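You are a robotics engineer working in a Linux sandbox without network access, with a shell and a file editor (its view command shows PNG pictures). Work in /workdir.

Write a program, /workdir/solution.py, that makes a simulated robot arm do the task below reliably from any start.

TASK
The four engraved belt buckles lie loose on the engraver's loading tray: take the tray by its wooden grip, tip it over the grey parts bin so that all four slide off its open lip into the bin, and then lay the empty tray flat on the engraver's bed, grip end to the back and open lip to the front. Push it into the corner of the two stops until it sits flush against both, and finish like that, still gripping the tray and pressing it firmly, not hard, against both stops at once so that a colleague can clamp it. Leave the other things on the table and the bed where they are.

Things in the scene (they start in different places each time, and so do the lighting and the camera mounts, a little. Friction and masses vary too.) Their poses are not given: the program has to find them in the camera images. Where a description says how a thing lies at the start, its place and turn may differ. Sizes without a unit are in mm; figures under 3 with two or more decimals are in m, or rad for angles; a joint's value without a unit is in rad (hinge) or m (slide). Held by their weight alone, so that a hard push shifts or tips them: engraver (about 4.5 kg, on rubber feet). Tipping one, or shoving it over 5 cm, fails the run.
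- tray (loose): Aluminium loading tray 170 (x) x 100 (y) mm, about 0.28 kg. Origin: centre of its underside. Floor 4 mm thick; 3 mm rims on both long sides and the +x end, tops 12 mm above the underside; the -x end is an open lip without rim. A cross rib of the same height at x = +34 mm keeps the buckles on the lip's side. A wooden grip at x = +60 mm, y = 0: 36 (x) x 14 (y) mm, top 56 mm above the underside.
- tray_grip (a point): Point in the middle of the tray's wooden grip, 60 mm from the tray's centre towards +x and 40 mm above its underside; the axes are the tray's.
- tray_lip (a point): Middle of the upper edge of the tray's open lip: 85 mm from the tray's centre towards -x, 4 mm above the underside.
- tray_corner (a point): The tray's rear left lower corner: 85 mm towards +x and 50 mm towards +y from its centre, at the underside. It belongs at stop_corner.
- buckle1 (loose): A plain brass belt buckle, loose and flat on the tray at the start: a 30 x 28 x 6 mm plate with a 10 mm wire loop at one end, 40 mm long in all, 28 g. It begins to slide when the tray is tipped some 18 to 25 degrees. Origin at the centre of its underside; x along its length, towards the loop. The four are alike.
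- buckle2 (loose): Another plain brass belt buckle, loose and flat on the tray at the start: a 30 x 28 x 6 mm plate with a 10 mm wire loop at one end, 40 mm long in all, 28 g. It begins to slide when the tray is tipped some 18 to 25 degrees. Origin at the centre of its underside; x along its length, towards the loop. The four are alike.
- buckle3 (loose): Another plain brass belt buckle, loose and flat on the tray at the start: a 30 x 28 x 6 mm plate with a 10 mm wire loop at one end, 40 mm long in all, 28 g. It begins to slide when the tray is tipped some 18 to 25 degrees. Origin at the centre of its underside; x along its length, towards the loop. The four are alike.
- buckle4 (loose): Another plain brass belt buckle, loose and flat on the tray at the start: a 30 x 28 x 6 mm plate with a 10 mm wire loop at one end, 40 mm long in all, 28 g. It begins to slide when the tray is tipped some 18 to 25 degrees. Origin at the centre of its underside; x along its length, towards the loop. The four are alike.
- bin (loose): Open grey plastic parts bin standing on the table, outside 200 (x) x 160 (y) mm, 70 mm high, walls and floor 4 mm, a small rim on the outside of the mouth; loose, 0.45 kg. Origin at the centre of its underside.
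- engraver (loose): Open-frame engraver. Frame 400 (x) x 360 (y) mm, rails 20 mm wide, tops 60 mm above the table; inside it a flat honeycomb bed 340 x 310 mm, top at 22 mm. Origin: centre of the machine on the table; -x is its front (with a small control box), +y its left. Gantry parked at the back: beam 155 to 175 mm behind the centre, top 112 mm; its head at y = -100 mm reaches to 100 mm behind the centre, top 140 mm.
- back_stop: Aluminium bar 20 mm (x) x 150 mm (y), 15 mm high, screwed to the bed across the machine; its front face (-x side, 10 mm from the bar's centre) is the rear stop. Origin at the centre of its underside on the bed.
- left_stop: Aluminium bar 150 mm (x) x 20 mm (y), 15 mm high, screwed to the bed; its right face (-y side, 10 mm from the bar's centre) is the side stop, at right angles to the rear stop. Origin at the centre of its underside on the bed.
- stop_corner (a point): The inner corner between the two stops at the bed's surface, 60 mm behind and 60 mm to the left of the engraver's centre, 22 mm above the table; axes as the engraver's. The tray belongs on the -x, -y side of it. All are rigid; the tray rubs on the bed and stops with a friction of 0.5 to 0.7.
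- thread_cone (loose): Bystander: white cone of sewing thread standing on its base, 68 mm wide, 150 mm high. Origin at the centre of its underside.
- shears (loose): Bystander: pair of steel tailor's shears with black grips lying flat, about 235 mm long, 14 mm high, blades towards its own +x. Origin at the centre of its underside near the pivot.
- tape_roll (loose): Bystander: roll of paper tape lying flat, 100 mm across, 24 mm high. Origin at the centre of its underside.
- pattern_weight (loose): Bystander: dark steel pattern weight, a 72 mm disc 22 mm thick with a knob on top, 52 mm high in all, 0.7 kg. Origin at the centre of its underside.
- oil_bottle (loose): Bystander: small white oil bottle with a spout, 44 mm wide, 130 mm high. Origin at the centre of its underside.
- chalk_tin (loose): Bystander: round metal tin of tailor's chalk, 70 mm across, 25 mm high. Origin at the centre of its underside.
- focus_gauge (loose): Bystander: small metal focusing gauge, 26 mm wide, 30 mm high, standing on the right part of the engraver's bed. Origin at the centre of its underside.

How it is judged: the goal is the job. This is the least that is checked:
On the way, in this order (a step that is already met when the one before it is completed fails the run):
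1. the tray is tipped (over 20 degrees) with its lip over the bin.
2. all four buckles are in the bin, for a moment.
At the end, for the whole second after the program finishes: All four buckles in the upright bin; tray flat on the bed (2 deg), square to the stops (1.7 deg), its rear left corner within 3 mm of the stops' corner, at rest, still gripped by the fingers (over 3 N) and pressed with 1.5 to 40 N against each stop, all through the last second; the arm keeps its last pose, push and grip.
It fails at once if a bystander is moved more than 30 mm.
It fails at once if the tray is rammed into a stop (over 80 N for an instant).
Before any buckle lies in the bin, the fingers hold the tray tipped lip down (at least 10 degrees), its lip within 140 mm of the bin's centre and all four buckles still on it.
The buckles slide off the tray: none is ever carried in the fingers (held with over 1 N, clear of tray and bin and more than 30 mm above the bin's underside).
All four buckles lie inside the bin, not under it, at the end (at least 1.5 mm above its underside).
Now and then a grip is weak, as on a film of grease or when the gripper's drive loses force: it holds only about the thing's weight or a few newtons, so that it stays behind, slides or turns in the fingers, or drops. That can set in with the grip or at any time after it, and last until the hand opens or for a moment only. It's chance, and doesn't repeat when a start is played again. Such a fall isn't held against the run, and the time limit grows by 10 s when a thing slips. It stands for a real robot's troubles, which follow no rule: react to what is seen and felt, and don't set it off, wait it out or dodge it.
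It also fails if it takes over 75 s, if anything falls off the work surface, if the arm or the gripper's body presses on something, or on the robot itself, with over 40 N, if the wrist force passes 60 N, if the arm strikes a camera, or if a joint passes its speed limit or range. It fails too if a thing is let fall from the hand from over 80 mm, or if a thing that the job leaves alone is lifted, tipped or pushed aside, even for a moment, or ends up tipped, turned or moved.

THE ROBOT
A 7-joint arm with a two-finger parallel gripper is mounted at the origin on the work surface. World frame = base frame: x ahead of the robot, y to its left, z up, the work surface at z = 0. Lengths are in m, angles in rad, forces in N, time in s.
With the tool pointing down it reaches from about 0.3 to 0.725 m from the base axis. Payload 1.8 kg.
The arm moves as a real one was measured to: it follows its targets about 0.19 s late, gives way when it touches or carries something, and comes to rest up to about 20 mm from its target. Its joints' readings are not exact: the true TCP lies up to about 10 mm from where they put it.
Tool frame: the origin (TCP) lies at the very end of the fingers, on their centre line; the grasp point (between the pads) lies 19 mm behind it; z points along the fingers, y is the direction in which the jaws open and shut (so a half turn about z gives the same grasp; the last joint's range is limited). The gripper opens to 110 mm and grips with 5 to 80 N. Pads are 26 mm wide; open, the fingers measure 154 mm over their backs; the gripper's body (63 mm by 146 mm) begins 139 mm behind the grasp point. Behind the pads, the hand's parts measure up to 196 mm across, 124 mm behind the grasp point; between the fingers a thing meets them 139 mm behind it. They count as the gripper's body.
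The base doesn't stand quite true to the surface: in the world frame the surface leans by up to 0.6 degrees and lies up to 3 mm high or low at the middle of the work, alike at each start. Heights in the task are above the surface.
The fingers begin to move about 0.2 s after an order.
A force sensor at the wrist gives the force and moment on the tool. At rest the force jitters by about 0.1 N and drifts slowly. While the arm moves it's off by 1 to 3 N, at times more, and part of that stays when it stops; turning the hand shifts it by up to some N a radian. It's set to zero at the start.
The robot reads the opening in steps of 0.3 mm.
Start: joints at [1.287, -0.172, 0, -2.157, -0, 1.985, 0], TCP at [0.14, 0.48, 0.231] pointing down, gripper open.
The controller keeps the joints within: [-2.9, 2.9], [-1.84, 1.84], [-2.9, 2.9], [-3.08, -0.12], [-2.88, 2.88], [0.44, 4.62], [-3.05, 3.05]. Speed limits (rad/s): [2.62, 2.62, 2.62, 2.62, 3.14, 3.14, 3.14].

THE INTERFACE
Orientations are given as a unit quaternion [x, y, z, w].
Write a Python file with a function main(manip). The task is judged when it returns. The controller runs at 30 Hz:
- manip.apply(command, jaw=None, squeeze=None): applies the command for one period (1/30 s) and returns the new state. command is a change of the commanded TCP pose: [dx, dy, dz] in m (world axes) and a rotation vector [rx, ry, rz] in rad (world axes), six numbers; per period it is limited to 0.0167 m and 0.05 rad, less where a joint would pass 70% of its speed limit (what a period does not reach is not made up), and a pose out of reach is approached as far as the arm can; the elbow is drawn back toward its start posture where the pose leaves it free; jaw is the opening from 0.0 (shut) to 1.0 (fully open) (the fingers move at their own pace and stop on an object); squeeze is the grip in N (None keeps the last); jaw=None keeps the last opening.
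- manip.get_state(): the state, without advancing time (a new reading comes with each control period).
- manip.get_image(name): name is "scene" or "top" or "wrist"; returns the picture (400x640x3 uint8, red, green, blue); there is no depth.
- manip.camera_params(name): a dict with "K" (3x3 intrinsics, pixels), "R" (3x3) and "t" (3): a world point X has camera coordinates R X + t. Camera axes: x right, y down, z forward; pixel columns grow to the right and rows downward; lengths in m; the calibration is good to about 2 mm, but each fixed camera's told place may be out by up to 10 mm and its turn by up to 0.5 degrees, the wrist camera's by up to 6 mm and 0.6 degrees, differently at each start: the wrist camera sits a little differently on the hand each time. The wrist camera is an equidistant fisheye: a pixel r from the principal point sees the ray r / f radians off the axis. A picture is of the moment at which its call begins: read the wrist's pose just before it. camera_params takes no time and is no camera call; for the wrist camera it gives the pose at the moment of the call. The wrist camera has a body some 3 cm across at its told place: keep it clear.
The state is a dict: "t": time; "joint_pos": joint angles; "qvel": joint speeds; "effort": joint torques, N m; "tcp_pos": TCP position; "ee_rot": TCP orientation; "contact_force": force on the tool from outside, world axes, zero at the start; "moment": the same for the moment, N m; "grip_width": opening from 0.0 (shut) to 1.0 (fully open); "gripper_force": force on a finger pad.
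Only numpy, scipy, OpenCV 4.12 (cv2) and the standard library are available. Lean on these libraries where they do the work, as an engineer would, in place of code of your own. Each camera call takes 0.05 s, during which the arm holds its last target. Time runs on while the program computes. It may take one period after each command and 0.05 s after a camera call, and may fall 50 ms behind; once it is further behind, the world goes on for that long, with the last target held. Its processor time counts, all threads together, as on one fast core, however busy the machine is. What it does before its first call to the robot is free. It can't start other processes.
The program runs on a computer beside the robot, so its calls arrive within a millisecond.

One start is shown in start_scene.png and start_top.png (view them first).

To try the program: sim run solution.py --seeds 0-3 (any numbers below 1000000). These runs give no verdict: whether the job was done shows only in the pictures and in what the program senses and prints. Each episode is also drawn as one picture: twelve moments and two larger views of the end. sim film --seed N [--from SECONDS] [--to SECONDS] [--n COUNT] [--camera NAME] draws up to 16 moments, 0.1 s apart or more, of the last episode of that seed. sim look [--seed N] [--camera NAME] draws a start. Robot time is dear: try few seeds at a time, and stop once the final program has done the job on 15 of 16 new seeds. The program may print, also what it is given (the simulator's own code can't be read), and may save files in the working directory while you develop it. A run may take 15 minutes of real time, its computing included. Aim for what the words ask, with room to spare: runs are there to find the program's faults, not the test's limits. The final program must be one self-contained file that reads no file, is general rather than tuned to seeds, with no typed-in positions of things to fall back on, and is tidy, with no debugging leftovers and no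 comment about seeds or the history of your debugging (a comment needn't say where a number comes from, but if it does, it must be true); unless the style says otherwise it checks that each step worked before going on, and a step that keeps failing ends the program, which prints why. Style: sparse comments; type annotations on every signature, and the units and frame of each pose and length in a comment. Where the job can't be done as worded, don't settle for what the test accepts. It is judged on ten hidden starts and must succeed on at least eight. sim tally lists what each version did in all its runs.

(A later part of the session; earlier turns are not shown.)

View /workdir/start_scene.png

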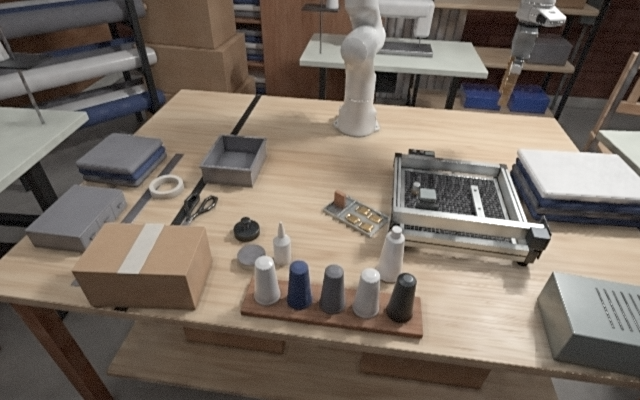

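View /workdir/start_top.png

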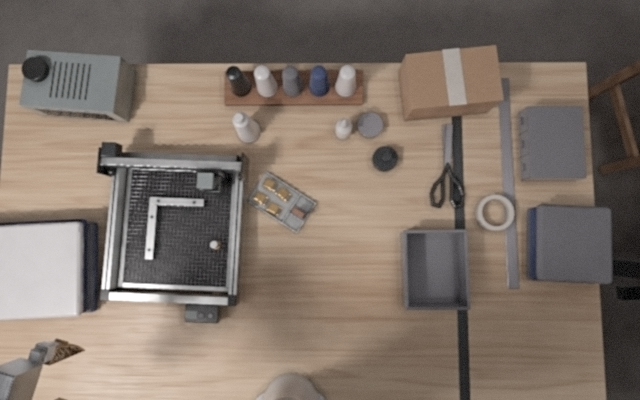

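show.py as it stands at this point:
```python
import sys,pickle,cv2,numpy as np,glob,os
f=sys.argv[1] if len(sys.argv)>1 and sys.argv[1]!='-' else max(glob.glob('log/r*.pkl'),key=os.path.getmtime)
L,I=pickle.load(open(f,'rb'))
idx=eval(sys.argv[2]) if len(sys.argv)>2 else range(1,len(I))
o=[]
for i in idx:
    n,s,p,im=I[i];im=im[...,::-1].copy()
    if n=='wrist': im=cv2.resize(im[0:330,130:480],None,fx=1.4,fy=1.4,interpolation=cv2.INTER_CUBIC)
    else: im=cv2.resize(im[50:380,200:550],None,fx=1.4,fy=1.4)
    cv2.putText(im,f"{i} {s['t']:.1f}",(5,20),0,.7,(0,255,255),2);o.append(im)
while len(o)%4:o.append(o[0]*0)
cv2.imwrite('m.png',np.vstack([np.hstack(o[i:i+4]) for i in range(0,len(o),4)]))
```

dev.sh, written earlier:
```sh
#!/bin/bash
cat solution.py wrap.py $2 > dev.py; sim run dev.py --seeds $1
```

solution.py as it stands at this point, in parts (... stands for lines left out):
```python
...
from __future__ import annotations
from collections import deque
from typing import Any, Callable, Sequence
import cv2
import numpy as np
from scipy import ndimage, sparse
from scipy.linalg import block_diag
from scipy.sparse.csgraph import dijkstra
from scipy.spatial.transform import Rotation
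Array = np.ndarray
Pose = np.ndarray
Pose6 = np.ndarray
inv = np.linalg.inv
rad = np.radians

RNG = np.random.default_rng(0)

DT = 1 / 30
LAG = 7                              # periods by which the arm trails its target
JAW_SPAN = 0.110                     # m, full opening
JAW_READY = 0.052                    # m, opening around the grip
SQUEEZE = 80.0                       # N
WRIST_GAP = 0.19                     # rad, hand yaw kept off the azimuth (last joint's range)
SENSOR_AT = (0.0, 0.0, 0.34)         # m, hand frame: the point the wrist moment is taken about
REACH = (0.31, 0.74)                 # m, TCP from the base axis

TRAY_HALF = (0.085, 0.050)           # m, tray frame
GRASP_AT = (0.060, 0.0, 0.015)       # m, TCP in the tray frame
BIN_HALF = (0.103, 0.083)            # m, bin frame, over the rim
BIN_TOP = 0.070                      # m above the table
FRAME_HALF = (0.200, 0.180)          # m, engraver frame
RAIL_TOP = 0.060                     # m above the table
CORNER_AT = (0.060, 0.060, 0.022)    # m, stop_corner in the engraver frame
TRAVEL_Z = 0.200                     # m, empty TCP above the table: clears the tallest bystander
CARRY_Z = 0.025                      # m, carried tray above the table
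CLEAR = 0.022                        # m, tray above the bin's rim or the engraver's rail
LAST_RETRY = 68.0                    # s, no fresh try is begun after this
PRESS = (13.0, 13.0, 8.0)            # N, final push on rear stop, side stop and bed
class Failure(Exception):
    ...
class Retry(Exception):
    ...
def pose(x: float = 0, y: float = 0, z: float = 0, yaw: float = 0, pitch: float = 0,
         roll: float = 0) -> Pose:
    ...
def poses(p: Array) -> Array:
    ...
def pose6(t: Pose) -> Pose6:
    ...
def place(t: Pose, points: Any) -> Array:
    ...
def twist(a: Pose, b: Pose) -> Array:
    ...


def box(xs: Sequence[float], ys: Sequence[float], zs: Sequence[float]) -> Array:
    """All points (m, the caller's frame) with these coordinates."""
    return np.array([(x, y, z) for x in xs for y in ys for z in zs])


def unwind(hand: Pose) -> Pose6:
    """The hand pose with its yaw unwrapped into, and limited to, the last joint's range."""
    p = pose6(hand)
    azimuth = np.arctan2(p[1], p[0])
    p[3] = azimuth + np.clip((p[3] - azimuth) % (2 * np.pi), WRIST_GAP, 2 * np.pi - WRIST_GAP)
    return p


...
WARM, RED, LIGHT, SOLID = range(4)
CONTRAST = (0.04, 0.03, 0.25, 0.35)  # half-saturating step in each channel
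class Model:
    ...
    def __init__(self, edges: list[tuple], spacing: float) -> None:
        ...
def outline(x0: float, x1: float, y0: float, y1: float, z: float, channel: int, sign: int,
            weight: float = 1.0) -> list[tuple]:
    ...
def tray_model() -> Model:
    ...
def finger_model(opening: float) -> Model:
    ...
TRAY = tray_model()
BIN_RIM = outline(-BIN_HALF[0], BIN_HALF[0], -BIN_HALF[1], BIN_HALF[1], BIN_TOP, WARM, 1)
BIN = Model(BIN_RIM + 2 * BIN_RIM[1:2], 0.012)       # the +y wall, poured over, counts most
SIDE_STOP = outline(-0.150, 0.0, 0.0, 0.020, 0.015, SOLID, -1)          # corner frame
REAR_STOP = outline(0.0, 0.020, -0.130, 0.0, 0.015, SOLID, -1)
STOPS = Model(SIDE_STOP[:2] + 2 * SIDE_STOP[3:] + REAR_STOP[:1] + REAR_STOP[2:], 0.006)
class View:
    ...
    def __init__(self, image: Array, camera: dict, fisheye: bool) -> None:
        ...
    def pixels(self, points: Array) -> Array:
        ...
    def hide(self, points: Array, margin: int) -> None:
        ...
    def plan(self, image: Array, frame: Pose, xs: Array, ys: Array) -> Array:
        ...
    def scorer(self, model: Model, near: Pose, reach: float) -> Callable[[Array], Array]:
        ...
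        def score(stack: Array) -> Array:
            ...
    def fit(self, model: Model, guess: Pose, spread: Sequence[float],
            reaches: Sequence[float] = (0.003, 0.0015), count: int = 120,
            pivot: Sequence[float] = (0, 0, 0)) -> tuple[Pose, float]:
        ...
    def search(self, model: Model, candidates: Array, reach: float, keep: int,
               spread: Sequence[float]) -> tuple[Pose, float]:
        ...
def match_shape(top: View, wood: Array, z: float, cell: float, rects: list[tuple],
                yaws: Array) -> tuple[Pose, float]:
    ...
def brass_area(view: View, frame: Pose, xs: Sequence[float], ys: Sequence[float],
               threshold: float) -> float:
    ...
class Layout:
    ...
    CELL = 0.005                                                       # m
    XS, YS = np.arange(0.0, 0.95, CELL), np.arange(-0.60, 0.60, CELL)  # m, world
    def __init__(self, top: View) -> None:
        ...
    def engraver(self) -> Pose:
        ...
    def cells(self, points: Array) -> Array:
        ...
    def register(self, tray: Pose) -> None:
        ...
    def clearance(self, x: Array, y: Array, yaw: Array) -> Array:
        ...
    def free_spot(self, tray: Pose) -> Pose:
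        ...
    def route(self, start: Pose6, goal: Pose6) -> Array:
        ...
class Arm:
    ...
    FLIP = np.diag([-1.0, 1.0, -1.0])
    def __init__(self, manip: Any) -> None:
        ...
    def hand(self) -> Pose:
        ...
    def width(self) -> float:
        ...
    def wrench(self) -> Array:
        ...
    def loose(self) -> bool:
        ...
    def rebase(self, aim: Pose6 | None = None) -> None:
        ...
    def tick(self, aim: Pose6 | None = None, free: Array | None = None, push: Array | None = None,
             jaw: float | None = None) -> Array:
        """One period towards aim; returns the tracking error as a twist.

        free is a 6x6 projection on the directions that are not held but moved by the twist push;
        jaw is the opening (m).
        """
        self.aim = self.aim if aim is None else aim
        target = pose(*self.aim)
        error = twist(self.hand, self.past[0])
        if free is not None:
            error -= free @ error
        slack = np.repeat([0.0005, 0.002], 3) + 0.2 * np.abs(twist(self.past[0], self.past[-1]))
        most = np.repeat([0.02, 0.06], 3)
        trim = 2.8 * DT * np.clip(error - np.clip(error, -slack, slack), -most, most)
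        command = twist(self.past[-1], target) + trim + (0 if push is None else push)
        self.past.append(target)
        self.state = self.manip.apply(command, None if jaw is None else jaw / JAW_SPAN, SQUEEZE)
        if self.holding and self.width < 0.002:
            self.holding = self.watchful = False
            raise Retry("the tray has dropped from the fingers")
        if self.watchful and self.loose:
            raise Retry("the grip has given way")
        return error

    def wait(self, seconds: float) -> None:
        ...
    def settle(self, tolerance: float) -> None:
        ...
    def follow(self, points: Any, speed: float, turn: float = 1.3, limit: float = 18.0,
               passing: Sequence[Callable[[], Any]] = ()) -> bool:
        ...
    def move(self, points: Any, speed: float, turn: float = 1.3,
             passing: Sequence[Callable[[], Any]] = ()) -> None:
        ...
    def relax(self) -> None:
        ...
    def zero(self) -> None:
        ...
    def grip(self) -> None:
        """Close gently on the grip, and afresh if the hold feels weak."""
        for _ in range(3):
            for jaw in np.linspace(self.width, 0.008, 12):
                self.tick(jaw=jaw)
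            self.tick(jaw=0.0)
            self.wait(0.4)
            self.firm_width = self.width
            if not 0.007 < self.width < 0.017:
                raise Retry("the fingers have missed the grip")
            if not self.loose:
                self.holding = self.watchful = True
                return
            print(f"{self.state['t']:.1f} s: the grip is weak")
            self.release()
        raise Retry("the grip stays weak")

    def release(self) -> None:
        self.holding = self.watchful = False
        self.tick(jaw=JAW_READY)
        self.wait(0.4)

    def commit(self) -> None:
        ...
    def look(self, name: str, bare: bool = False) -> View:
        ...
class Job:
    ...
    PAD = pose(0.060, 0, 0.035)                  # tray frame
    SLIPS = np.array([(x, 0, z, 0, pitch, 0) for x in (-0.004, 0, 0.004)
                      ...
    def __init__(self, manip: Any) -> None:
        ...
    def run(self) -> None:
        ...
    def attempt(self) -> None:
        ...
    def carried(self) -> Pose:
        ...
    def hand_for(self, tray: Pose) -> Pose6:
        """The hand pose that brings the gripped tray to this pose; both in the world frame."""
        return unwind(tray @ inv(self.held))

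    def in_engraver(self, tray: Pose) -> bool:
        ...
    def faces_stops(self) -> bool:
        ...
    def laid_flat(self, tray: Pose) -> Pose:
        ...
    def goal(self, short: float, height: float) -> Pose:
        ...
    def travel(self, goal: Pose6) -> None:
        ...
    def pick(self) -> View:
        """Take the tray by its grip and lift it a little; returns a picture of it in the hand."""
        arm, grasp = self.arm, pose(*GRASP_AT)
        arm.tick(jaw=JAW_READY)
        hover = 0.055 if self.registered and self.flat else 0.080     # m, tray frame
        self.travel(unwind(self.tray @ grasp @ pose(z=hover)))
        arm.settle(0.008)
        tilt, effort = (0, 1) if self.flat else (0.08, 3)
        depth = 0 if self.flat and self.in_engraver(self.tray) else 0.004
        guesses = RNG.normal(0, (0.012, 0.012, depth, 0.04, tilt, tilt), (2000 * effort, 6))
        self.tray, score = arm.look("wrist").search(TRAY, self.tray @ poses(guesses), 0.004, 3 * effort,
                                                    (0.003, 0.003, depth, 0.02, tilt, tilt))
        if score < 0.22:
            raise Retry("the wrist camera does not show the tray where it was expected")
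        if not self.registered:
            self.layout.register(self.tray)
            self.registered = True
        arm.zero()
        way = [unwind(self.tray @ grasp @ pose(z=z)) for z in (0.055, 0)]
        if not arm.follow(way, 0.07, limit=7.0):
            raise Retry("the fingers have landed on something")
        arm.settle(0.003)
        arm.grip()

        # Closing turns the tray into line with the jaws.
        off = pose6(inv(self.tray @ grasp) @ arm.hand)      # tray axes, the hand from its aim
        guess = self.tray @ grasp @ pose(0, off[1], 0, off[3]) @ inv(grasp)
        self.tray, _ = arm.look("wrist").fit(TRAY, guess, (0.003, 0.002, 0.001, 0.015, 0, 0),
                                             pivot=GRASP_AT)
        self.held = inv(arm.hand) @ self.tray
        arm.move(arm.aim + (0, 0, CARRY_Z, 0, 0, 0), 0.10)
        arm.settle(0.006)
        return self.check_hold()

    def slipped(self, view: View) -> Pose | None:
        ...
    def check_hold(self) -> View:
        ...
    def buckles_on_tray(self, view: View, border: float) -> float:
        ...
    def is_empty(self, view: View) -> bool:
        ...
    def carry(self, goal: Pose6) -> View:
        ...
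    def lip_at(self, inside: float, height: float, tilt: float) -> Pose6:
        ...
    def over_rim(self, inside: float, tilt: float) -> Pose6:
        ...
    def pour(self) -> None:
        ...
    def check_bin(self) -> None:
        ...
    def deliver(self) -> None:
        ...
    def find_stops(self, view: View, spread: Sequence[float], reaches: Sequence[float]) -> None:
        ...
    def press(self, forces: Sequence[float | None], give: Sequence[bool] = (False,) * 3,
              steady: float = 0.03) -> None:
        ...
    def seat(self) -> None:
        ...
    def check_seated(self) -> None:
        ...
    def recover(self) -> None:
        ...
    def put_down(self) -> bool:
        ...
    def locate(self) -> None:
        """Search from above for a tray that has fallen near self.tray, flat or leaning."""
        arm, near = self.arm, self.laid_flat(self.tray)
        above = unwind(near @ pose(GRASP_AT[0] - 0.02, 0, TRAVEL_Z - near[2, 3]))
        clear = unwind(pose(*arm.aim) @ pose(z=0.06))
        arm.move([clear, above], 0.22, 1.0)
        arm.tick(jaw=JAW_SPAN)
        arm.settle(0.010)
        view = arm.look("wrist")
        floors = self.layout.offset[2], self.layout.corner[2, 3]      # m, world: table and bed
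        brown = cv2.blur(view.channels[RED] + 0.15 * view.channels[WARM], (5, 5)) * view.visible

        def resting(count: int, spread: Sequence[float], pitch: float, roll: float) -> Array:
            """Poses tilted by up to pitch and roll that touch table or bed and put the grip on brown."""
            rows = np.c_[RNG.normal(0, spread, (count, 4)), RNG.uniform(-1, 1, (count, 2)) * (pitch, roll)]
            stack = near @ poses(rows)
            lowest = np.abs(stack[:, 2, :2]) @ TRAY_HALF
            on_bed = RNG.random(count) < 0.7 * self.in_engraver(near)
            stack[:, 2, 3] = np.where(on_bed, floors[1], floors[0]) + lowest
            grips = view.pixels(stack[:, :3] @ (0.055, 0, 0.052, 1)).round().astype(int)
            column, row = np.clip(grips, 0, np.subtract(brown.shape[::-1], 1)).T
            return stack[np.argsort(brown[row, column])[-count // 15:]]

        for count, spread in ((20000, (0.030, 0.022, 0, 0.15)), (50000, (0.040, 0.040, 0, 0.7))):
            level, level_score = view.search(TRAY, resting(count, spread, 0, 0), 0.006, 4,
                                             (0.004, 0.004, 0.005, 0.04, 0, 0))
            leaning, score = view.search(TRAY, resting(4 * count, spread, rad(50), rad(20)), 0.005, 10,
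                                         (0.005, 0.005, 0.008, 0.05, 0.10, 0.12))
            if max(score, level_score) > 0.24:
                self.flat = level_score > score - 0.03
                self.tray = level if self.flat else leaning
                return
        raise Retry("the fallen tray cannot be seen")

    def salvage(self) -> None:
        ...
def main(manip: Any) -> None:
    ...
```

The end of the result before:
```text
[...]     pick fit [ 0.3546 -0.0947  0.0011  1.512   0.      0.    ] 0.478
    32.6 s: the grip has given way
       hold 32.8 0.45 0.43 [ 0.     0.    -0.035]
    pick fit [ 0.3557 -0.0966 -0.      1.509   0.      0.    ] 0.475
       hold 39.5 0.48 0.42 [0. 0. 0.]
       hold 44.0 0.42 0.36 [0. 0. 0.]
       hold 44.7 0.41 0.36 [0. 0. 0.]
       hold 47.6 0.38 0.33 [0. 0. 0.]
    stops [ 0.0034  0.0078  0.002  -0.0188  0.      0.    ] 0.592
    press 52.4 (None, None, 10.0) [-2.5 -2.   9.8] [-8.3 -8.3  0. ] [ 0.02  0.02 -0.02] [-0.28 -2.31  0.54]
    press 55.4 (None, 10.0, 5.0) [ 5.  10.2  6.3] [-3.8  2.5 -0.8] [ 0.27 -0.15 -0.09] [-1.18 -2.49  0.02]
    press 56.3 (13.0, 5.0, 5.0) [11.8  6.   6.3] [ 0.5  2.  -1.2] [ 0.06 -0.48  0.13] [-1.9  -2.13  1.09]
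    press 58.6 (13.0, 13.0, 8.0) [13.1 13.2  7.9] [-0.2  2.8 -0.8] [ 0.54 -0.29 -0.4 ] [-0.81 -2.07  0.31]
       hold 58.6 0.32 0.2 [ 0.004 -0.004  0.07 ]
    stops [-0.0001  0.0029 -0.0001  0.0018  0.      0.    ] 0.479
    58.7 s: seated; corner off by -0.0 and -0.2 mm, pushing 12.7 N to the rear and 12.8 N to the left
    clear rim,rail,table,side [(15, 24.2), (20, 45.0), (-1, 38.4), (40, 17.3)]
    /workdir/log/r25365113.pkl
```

```bash
cd /workdir; python3 - <<'E'
import pickle,numpy as np
from scipy.spatial.transform import Rotation as R
np.set_printoptions(suppress=True,linewidth=200)
L,I=pickle.load(open('/workdir/log/r25064773.pkl','rb'))
for s,c,j in L[::3]:
  if 3.5<s['t']<7: print(round(s['t'],2),(s['tcp_pos']*1e3).round(1),s['joint_pos'].round(2),s['contact_force'].round(1),s['moment'].round(2))
E
python3 show.py log/r25064773.pkl "[2,3,4]"; sim film --seed 28 --from 5.5 --to 7 --n 4 --camera wrist
```

```bash
cd /workdir; ls -t pics | head -4
```

```text
3.54 [637.9  62.9 201.3] [ 0.4   0.3  -0.34 -1.66  0.09  1.94 -2.76] [ 0.7  0.5 -0.8] [-0.13 -0.13  0.  ]
3.64 [645.5  35.7 198.5] [ 0.35  0.32 -0.34 -1.64  0.1   1.94 -2.85] [0.4 0.9 1.8] [-0.21 -0.16 -0.01]
3.74 [648.4  13.8 190.8] [ 0.31  0.34 -0.33 -1.63  0.1   1.94 -2.93] [ 1.  -1.5  1.8] [-0.3  -0.14 -0.  ]
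3.84 [649.5   1.1 176.2] [ 0.26  0.36 -0.3  -1.63  0.1   1.95 -2.97] [-0.7 -1.   1.1] [-0.35 -0.04  0.01]
3.94 [654.3  -2.  154.8] [ 0.22  0.39 -0.26 -1.64  0.1   1.99 -2.99] [ 0.2 -1.9  0.5] [-0.28 -0.15  0.  ]
4.04 [658.1   1.1 128.9] [ 0.2   0.42 -0.23 -1.66  0.1   2.04 -3.  ] [ 0.4  1.  -0.4] [-0.18 -0.18 -0.01]
4.14 [660.1   4.9 106.7] [ 0.18  0.45 -0.2  -1.67  0.1   2.09 -3.  ] [-3.3 -9.6 13.6] [-3.66  1.24  0.28]
4.24 [661.7   0.2  99.4] [ 0.16  0.45 -0.19 -1.68  0.09  2.11 -3.01] [-1.3 -2.8  2.5] [-0.96  0.17  0.07]
4.34 [662.7  -0.4  97.3] [ 0.15  0.45 -0.17 -1.69  0.09  2.12 -3.01] [-2.4 -3.9  4.3] [-1.09  0.52  0.12]
4.44 [663.2  -0.6  96.7] [ 0.14  0.45 -0.16 -1.69  0.09  2.12 -3.01] [-2.2 -3.4  4.4] [-1.12  0.58  0.12]
4.7 [663.7  -0.5  96.7] [ 0.13  0.44 -0.15 -1.71  0.08  2.14 -3.01] [-1.6 -3.6  4.1] [-1.31  0.28  0.07]
4.8 [663.8  -0.5  96.7] [ 0.13  0.44 -0.15 -1.71  0.08  2.14 -3.01] [-1.2 -3.9  4.3] [-1.32  0.3   0.06]
4.9 [663.9  -0.5  96.7] [ 0.13  0.44 -0.15 -1.71  0.08  2.15 -3.01] [-1.1 -3.8  4.2] [-1.4   0.18  0.04]
5.0 [663.9  -0.5  96.7] [ 0.12  0.44 -0.14 -1.72  0.08  2.15 -3.01] [-0.6 -4.2  4.2] [-1.44  0.09  0.03]
5.1 [664.   -0.5  96.7] [ 0.12  0.43 -0.14 -1.72  0.07  2.16 -3.01] [-0.4 -4.5  4.4] [-1.47 -0.01  0.01]
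5.2 [664.1  -0.5  96.6] [ 0.12  0.43 -0.14 -1.72  0.07  2.16 -3.01] [-0.3 -4.3  5.2] [-1.43  0.01  0.01]
5.3 [664.1  -0.6  96.2] [ 0.11  0.43 -0.13 -1.72  0.07  2.16 -3.01] [-0.4 -3.8  6.4] [-1.28  0.09  0.02]
5.4 [663.9  -0.9  95.4] [ 0.11  0.43 -0.13 -1.72  0.07  2.16 -3.01] [-0.1 -3.1  5.6] [-1.12 -0.05 -0.01]
5.5 [663.4  -1.7  93.6] [ 0.1   0.43 -0.12 -1.73  0.07  2.17 -3.01] [ 0.2 -3.2  5.1] [-0.98  0.01  0.01]
5.6 [663.1  -3.3  89.6] [ 0.1   0.44 -0.12 -1.73  0.07  2.17 -3.01] [-0.8 -3.1  5.1] [-1.    0.12  0.04]
5.7 [663.2  -6.1  83.5] [ 0.09  0.45 -0.12 -1.73  0.07  2.18 -3.01] [-1.6 -3.7  5.7] [-1.23  0.19  0.07]
5.8 [663.4  -8.8  75.1] [ 0.09  0.46 -0.12 -1.73  0.07  2.19 -3.01] [-1.1 -4.2  5. ] [-1.37  0.24  0.07]
5.9 [664.  -12.   65.8] [ 0.08  0.48 -0.12 -1.73  0.07  2.2  -3.01] [-1.  -5.2  4.4] [-1.34  0.19  0.07]
6.0 [664.8 -14.6  56.7] [ 0.08  0.5  -0.11 -1.73  0.07  2.22 -3.01] [-2.2 -7.   8.1] [-1.43  0.43  0.12]
6.1 [666.3 -17.2  52.7] [ 0.07  0.51 -0.11 -1.72  0.07  2.22 -3.01] [-4.6 -6.3 11.2] [-1.18  1.12  0.3 ]
6.2 [667.3 -17.9  51.3] [ 0.07  0.51 -0.11 -1.72  0.07  2.22 -3.01] [-5.7 -7.3 14.1] [-1.36  1.5   0.38]
6.3 [668.  -18.5  50.8] [ 0.07  0.52 -0.11 -1.71  0.07  2.22 -3.01] [-4.9 -6.4 12.1] [-1.26  1.31  0.34]
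6.4 [668.  -18.6  50.8] [ 0.06  0.52 -0.1  -1.71  0.07  2.22 -3.01] [-5.4 -5.8 11.2] [-1.16  1.43  0.36]
6.5 [668.2 -18.6  51.1] [ 0.06  0.51 -0.1  -1.71  0.06  2.22 -3.01] [-5.5 -5.7  8.8] [-1.25  1.46  0.37]
6.6 [668.3 -18.7  51.5] [ 0.06  0.51 -0.1  -1.71  0.06  2.22 -3.  ] [-5.7 -5.6  6.7] [-1.37  1.5   0.38]
6.7 [667.8 -18.8  51.7] [ 0.06  0.51 -0.1  -1.71  0.06  2.22 -3.  ] [-2.9 -5.5  5.7] [-1.45  0.83  0.21]
6.8 [667.3 -18.8  51.8] [ 0.06  0.51 -0.1  -1.72  0.06  2.22 -2.99] [-2.4 -5.6  5.3] [-1.45  0.6   0.16]
6.9 [667.1 -18.8  51.7] [ 0.06  0.51 -0.09 -1.72  0.05  2.22 -2.99] [-3.  -5.4  5.4] [-1.44  0.72  0.19]
picture: /workdir/pics/part_1_28.png
```

```text
part_1_28.png
film_40_30.png
film_39_29.png
film_38_28.png
```

View /workdir/m.png

View /workdir/pics/film_38_28.png

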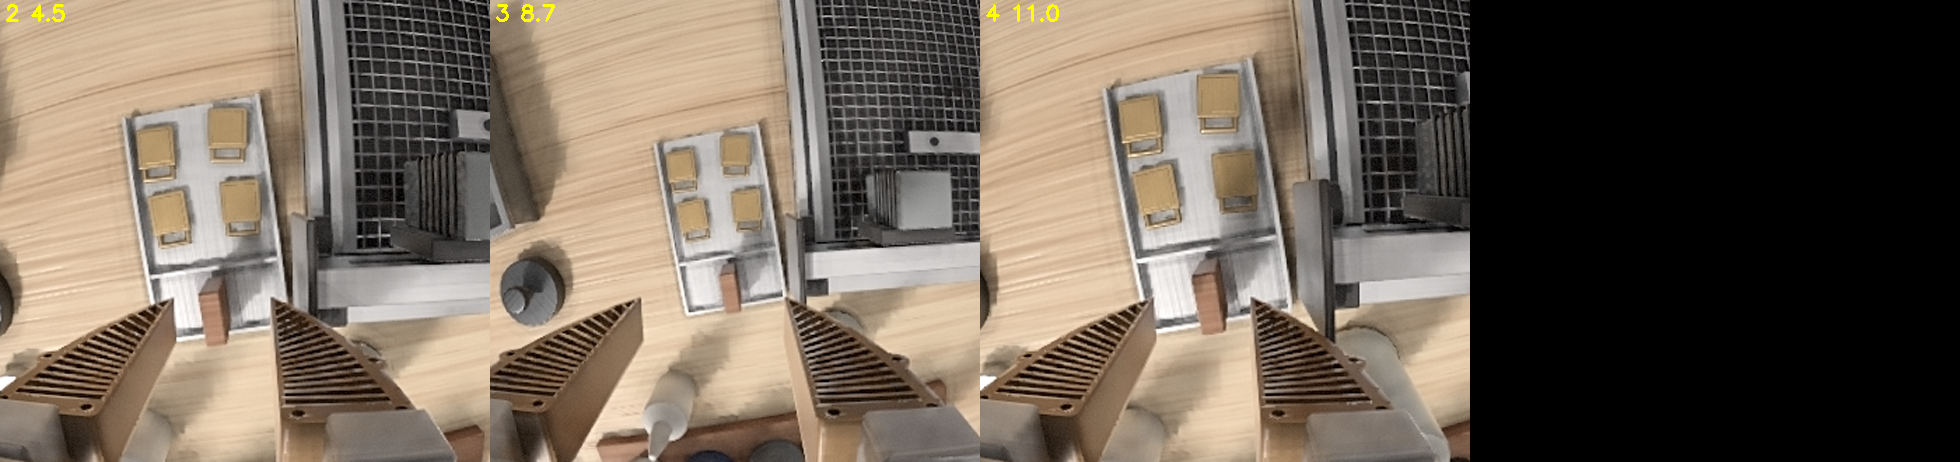

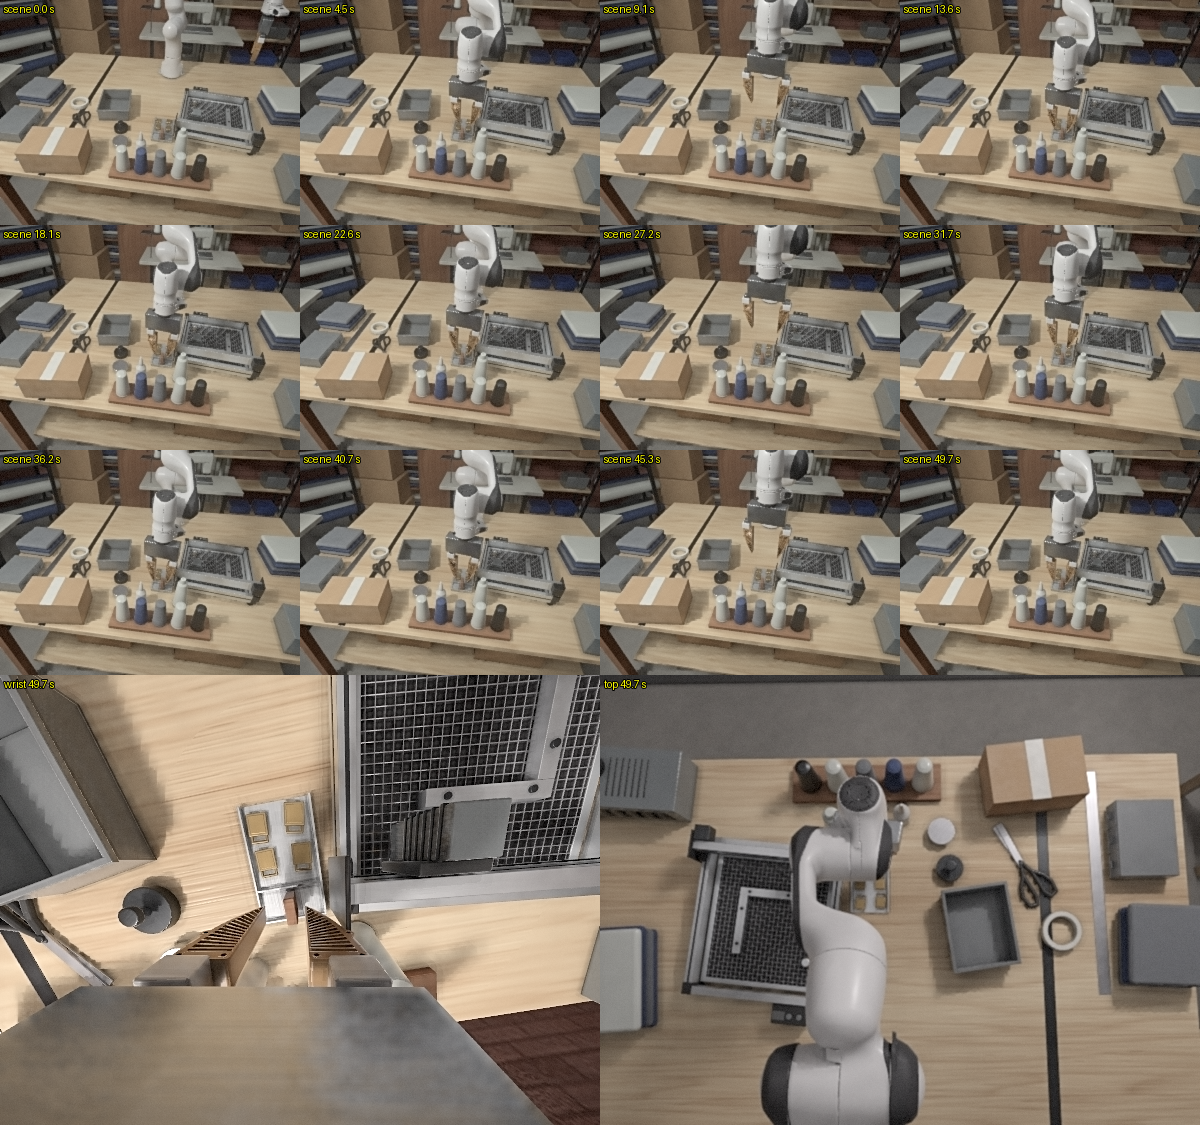

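```bash
cd /workdir; python3 - <<'E'
s=open('src.py').read()
def rep(a,b,n=1):
    global s
    assert s.count(a)>=1,a
    s=s.replace(a,b)
rep("JAW_READY = 0.052                    # m, opening around the grip\n","JAW_READY = 0.030                    # m, opening on the way down: the fingers' backs need room\nJAW_FREE = 0.052                     # m, opening to let go\n")
rep('''        self.holding = self.watchful = False
        self.tick(jaw=JAW_READY)''','''        self.holding = self.watchful = False
        self.tick(jaw=JAW_FREE)''')
rep("for jaw in np.linspace(self.width, 0.008, 12):","for jaw in np.arange(self.width, 0.007, -0.0025):")
a=s.index("def unwind");b=s.index("# ------",a)
s=s[:a]+'''def unwind(hand: Pose, near: float | None = None) -> Pose6:
    """The hand pose with its yaw unwrapped into, and limited to, the last joint's range.

    A yaw in the gap between the range's ends goes to the end next to the yaw near (rad), if given.
    """
    p = pose6(hand)
    azimuth = np.arctan2(p[1], p[0])
    turn = (p[3] - azimuth) % (2 * np.pi)
    if near is not None and abs(turn - np.pi) > np.pi - WRIST_GAP / 2:
        turn = near - azimuth
        turn = np.round(turn / (2 * np.pi)) * 2 * np.pi
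    p[3] = azimuth + np.clip(turn, WRIST_GAP, 2 * np.pi - WRIST_GAP)
    return p


'''.replace('''        turn = near - azimuth
        turn = np.round(turn / (2 * np.pi)) * 2 * np.pi
''','''        turn = 2 * np.pi * (near - azimuth > np.pi)
''')+s[b:]
a=s.index("    def pick(");b=s.index("        # Closing turns")
s=s[:a]+'''    def above_grip(self, height: float) -> Pose6:
        """The hand at a height (m, tray frame) above its grasp on the lying tray."""
        near = self.arm.aim[3] if self.registered else None
        return unwind(self.tray @ pose(*GRASP_AT) @ pose(z=height), near)

    def sight(self, height: float) -> None:
        """Refine the lying tray's pose from a height (m, tray frame) above the grasp."""
        self.travel(self.above_grip(height))
        self.arm.settle(0.006)
        tilt, effort = (0, 1) if self.flat else (0.08, 3)
        depth = 0 if self.flat and self.in_engraver(self.tray) else 0.004
        guesses = self.tray @ poses(RNG.normal(0, (0.012, 0.012, depth, 0.04, tilt, tilt),
                                               (2000 * effort, 6)))
        self.tray, score = self.arm.look("wrist").search(TRAY, guesses, 0.004, 3 * effort,
                                                         (0.003, 0.003, depth, 0.02, tilt, tilt))
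        print('pick fit', round(self.arm.state['t'], 1), pose6(self.tray).round(4), round(score, 3))  #DEV
        if score < 0.22:
            raise Retry("the wrist camera does not show the tray where it was expected")

    def pick(self) -> View:
        """Take the tray by its grip and lift it a little; returns a picture of it in the hand."""
        arm, grasp = self.arm, pose(*GRASP_AT)
        arm.tick(jaw=JAW_READY)
        if not self.registered:
            self.sight(0.130)
            self.layout.register(self.tray)
            self.registered = True
        self.sight(0.055 if self.flat else 0.080)
        arm.move(self.above_grip(0.052), 0.10)
        arm.settle(0.0025)
        arm.zero()
        print('lateral', (place(inv(self.tray), arm.hand[:3, 3]) * 1e3).round(1), round(arm.state['t'], 1))  #DEV
        if arm.follow(self.above_grip(0), 0.06, limit=8.0):
            arm.settle(0.003)
        elif place(inv(self.tray), arm.hand[:3, 3])[2] > 0.035:     # m, tray frame
            raise Retry("the fingers have landed on something")
        print('lateral', (place(inv(self.tray), arm.hand[:3, 3]) * 1e3).round(1), round(arm.state['t'], 1))  #DEV
        arm.grip()

'''+s[b:]
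rep("above = unwind(near @ pose(GRASP_AT[0] - 0.02, 0, TRAVEL_Z - near[2, 3]))","above = unwind(near @ pose(GRASP_AT[0] - 0.02, 0, TRAVEL_Z - near[2, 3]), arm.aim[3])")
rep("clear = unwind(pose(*arm.aim) @ pose(z=0.06))","clear = unwind(pose(*arm.aim) @ pose(z=0.06), arm.aim[3])")
rep("        return unwind(tray @ inv(self.held))","        return unwind(tray @ inv(self.held), self.arm.aim[3])")
open('src.py','w').write(s)
E
grep -v '#DEV' src.py > solution.py; ./dev.sh 28,2,4,9 rel.py | grep -v "mount\|   hold\|press" | cut -c1-150
```

```text
seed 28: ran (45.78 s, 1.28 s of it while the program computed)
  peaks (forces smoothed over 0.04 s; joint_speed as a share of its limit): {'wrist_N': 20.09, 'joint_speed': 0.47}
  printed:
    pick fit 4.8 [ 0.6153 -0.0105  0.0013 -0.0426  0.      0.    ] 0.439
    pick fit 6.3 [ 0.6151 -0.0096  0.0023 -0.0466  0.      0.    ] 0.471
    lateral [61.4  0.5 66.4] 7.9
    lateral [62.5 -1.5 13.1] 10.7
    held [-0.0592 -0.0008 -0.0124  0.0007  0.0009  0.004 ] 0.011609230769230768
    load 3.844 3.9
    left 0.0
    stops [ 0.0022  0.0052  0.0023 -0.026   0.      0.    ] 0.586
    stops [ 0.0004  0.0017  0.0001 -0.0005  0.      0.    ] 0.468
    43.2 s: seated; corner off by 0.4 and -0.2 mm, pushing 12.3 N to the rear and 12.3 N to the left
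    clear rim,rail,table,side [(15, 20.4), (-59, 11.5), (15, 25.1), (5, 12.7)]
    /workdir/log/r25559405.pkl
seed 2: ran (42.23 s, 0.96 s of it while the program computed)
  peaks (forces smoothed over 0.04 s; joint_speed as a share of its limit): {'wrist_N': 20.76, 'joint_speed': 0.43}
  printed:
    pick fit 5.4 [ 0.5629  0.0012 -0.0007  0.2931  0.      0.    ] 0.418
    pick fit 6.8 [0.5615 0.0025 0.0005 0.2947 0.     0.    ] 0.439
    lateral [60.3  0.7 66.9] 8.4
    lateral [61.8 -1.5 14.7] 10.2
    held [-0.0617  0.0004 -0.0146 -0.0007 -0.0004  0.0007] 0.011609230769230768
    load 4.199 4.28
    left 0.0
    stops [-0.0015  0.0018  0.002  -0.0175  0.      0.    ] 0.641
    stops [-0.0004  0.0012  0.0002  0.0016  0.      0.    ] 0.458
    39.7 s: seated; corner off by 0.1 and -1.1 mm, pushing 12.5 N to the rear and 12.9 N to the left
    clear rim,rail,table,side [(14, 19.9), (22, 27.8), (19, 22.3), (35, 25.9)]
    /workdir/log/r25564467.pkl
seed 4: ran (42.94 s, 1.14 s of it while the program computed)
  peaks (forces smoothed over 0.04 s; joint_speed as a share of its limit): {'wrist_N': 21.47, 'joint_speed': 0.45}
  printed:
    pick fit 5.2 [ 0.526  -0.1031 -0.0018  0.0385  0.      0.    ] 0.352
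    pick fit 6.7 [ 0.5246 -0.1012 -0.0018  0.0384  0.      0.    ] 0.379
    lateral [61.5 -1.2 65.5] 9.0
    lateral [59.2 -1.2 15.4] 10.8
    held [-0.0597 -0.0012 -0.0153 -0.0009  0.0007 -0.0021] 0.011609230769230768
    load 4.079999999999999 4.013
    left 0.0
    stops [-0.0029  0.0127  0.0022  0.0019  0.      0.    ] 0.571
    stops [-0.0003  0.0015  0.     -0.0016  0.      0.    ] 0.447
    40.4 s: seated; corner off by -0.1 and -1.4 mm, pushing 12.5 N to the rear and 13.0 N to the left
    clear rim,rail,table,side [(14, 19.1), (20, 26.8), (23, 25.4), (40, 25.4)]
    /workdir/log/r25557042.pkl
seed 9: ran (40.04 s, 1.14 s of it while the program computed)
  peaks (forces smoothed over 0.04 s; joint_speed as a share of its limit): {'wrist_N': 19.14, 'joint_speed': 0.45}
  printed:
    pick fit 5.7 [ 0.5148 -0.1324  0.0033 -0.1179  0.      0.    ] 0.355
    pick fit 7.1 [ 0.515  -0.1321  0.002  -0.1198  0.      0.    ] 0.373
    lateral [60.6  0.8 66.9] 8.8
    lateral [61.2 -0.9 15.7] 10.6
    held [-0.0615  0.0009 -0.0143 -0.0162 -0.0003 -0.0021] 0.011609230769230768
    load 4.1129999999999995 4.127
    left 0.0
    stops [ 0.0003  0.0057  0.0012 -0.0183  0.      0.    ] 0.542
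    stops [-0.0003  0.0014  0.0001  0.0012  0.      0.    ] 0.4
    37.5 s: seated; corner off by -0.2 and -1.3 mm, pushing 13.1 N to the rear and 12.2 N to the left
    clear rim,rail,table,side [(15, 19.4), (23, 28.3), (22, 22.7), (25, 25.7)]
    /workdir/log/r25566453.pkl
seed 2 drawn, picture: /workdir/pics/film_44_2.png
seed 4 drawn, picture: /workdir/pics/film_44_4.png
seed 9 drawn, picture: /workdir/pics/film_44_9.png
seed 28 drawn, picture: /workdir/pics/film_44_28.png
4 run
```

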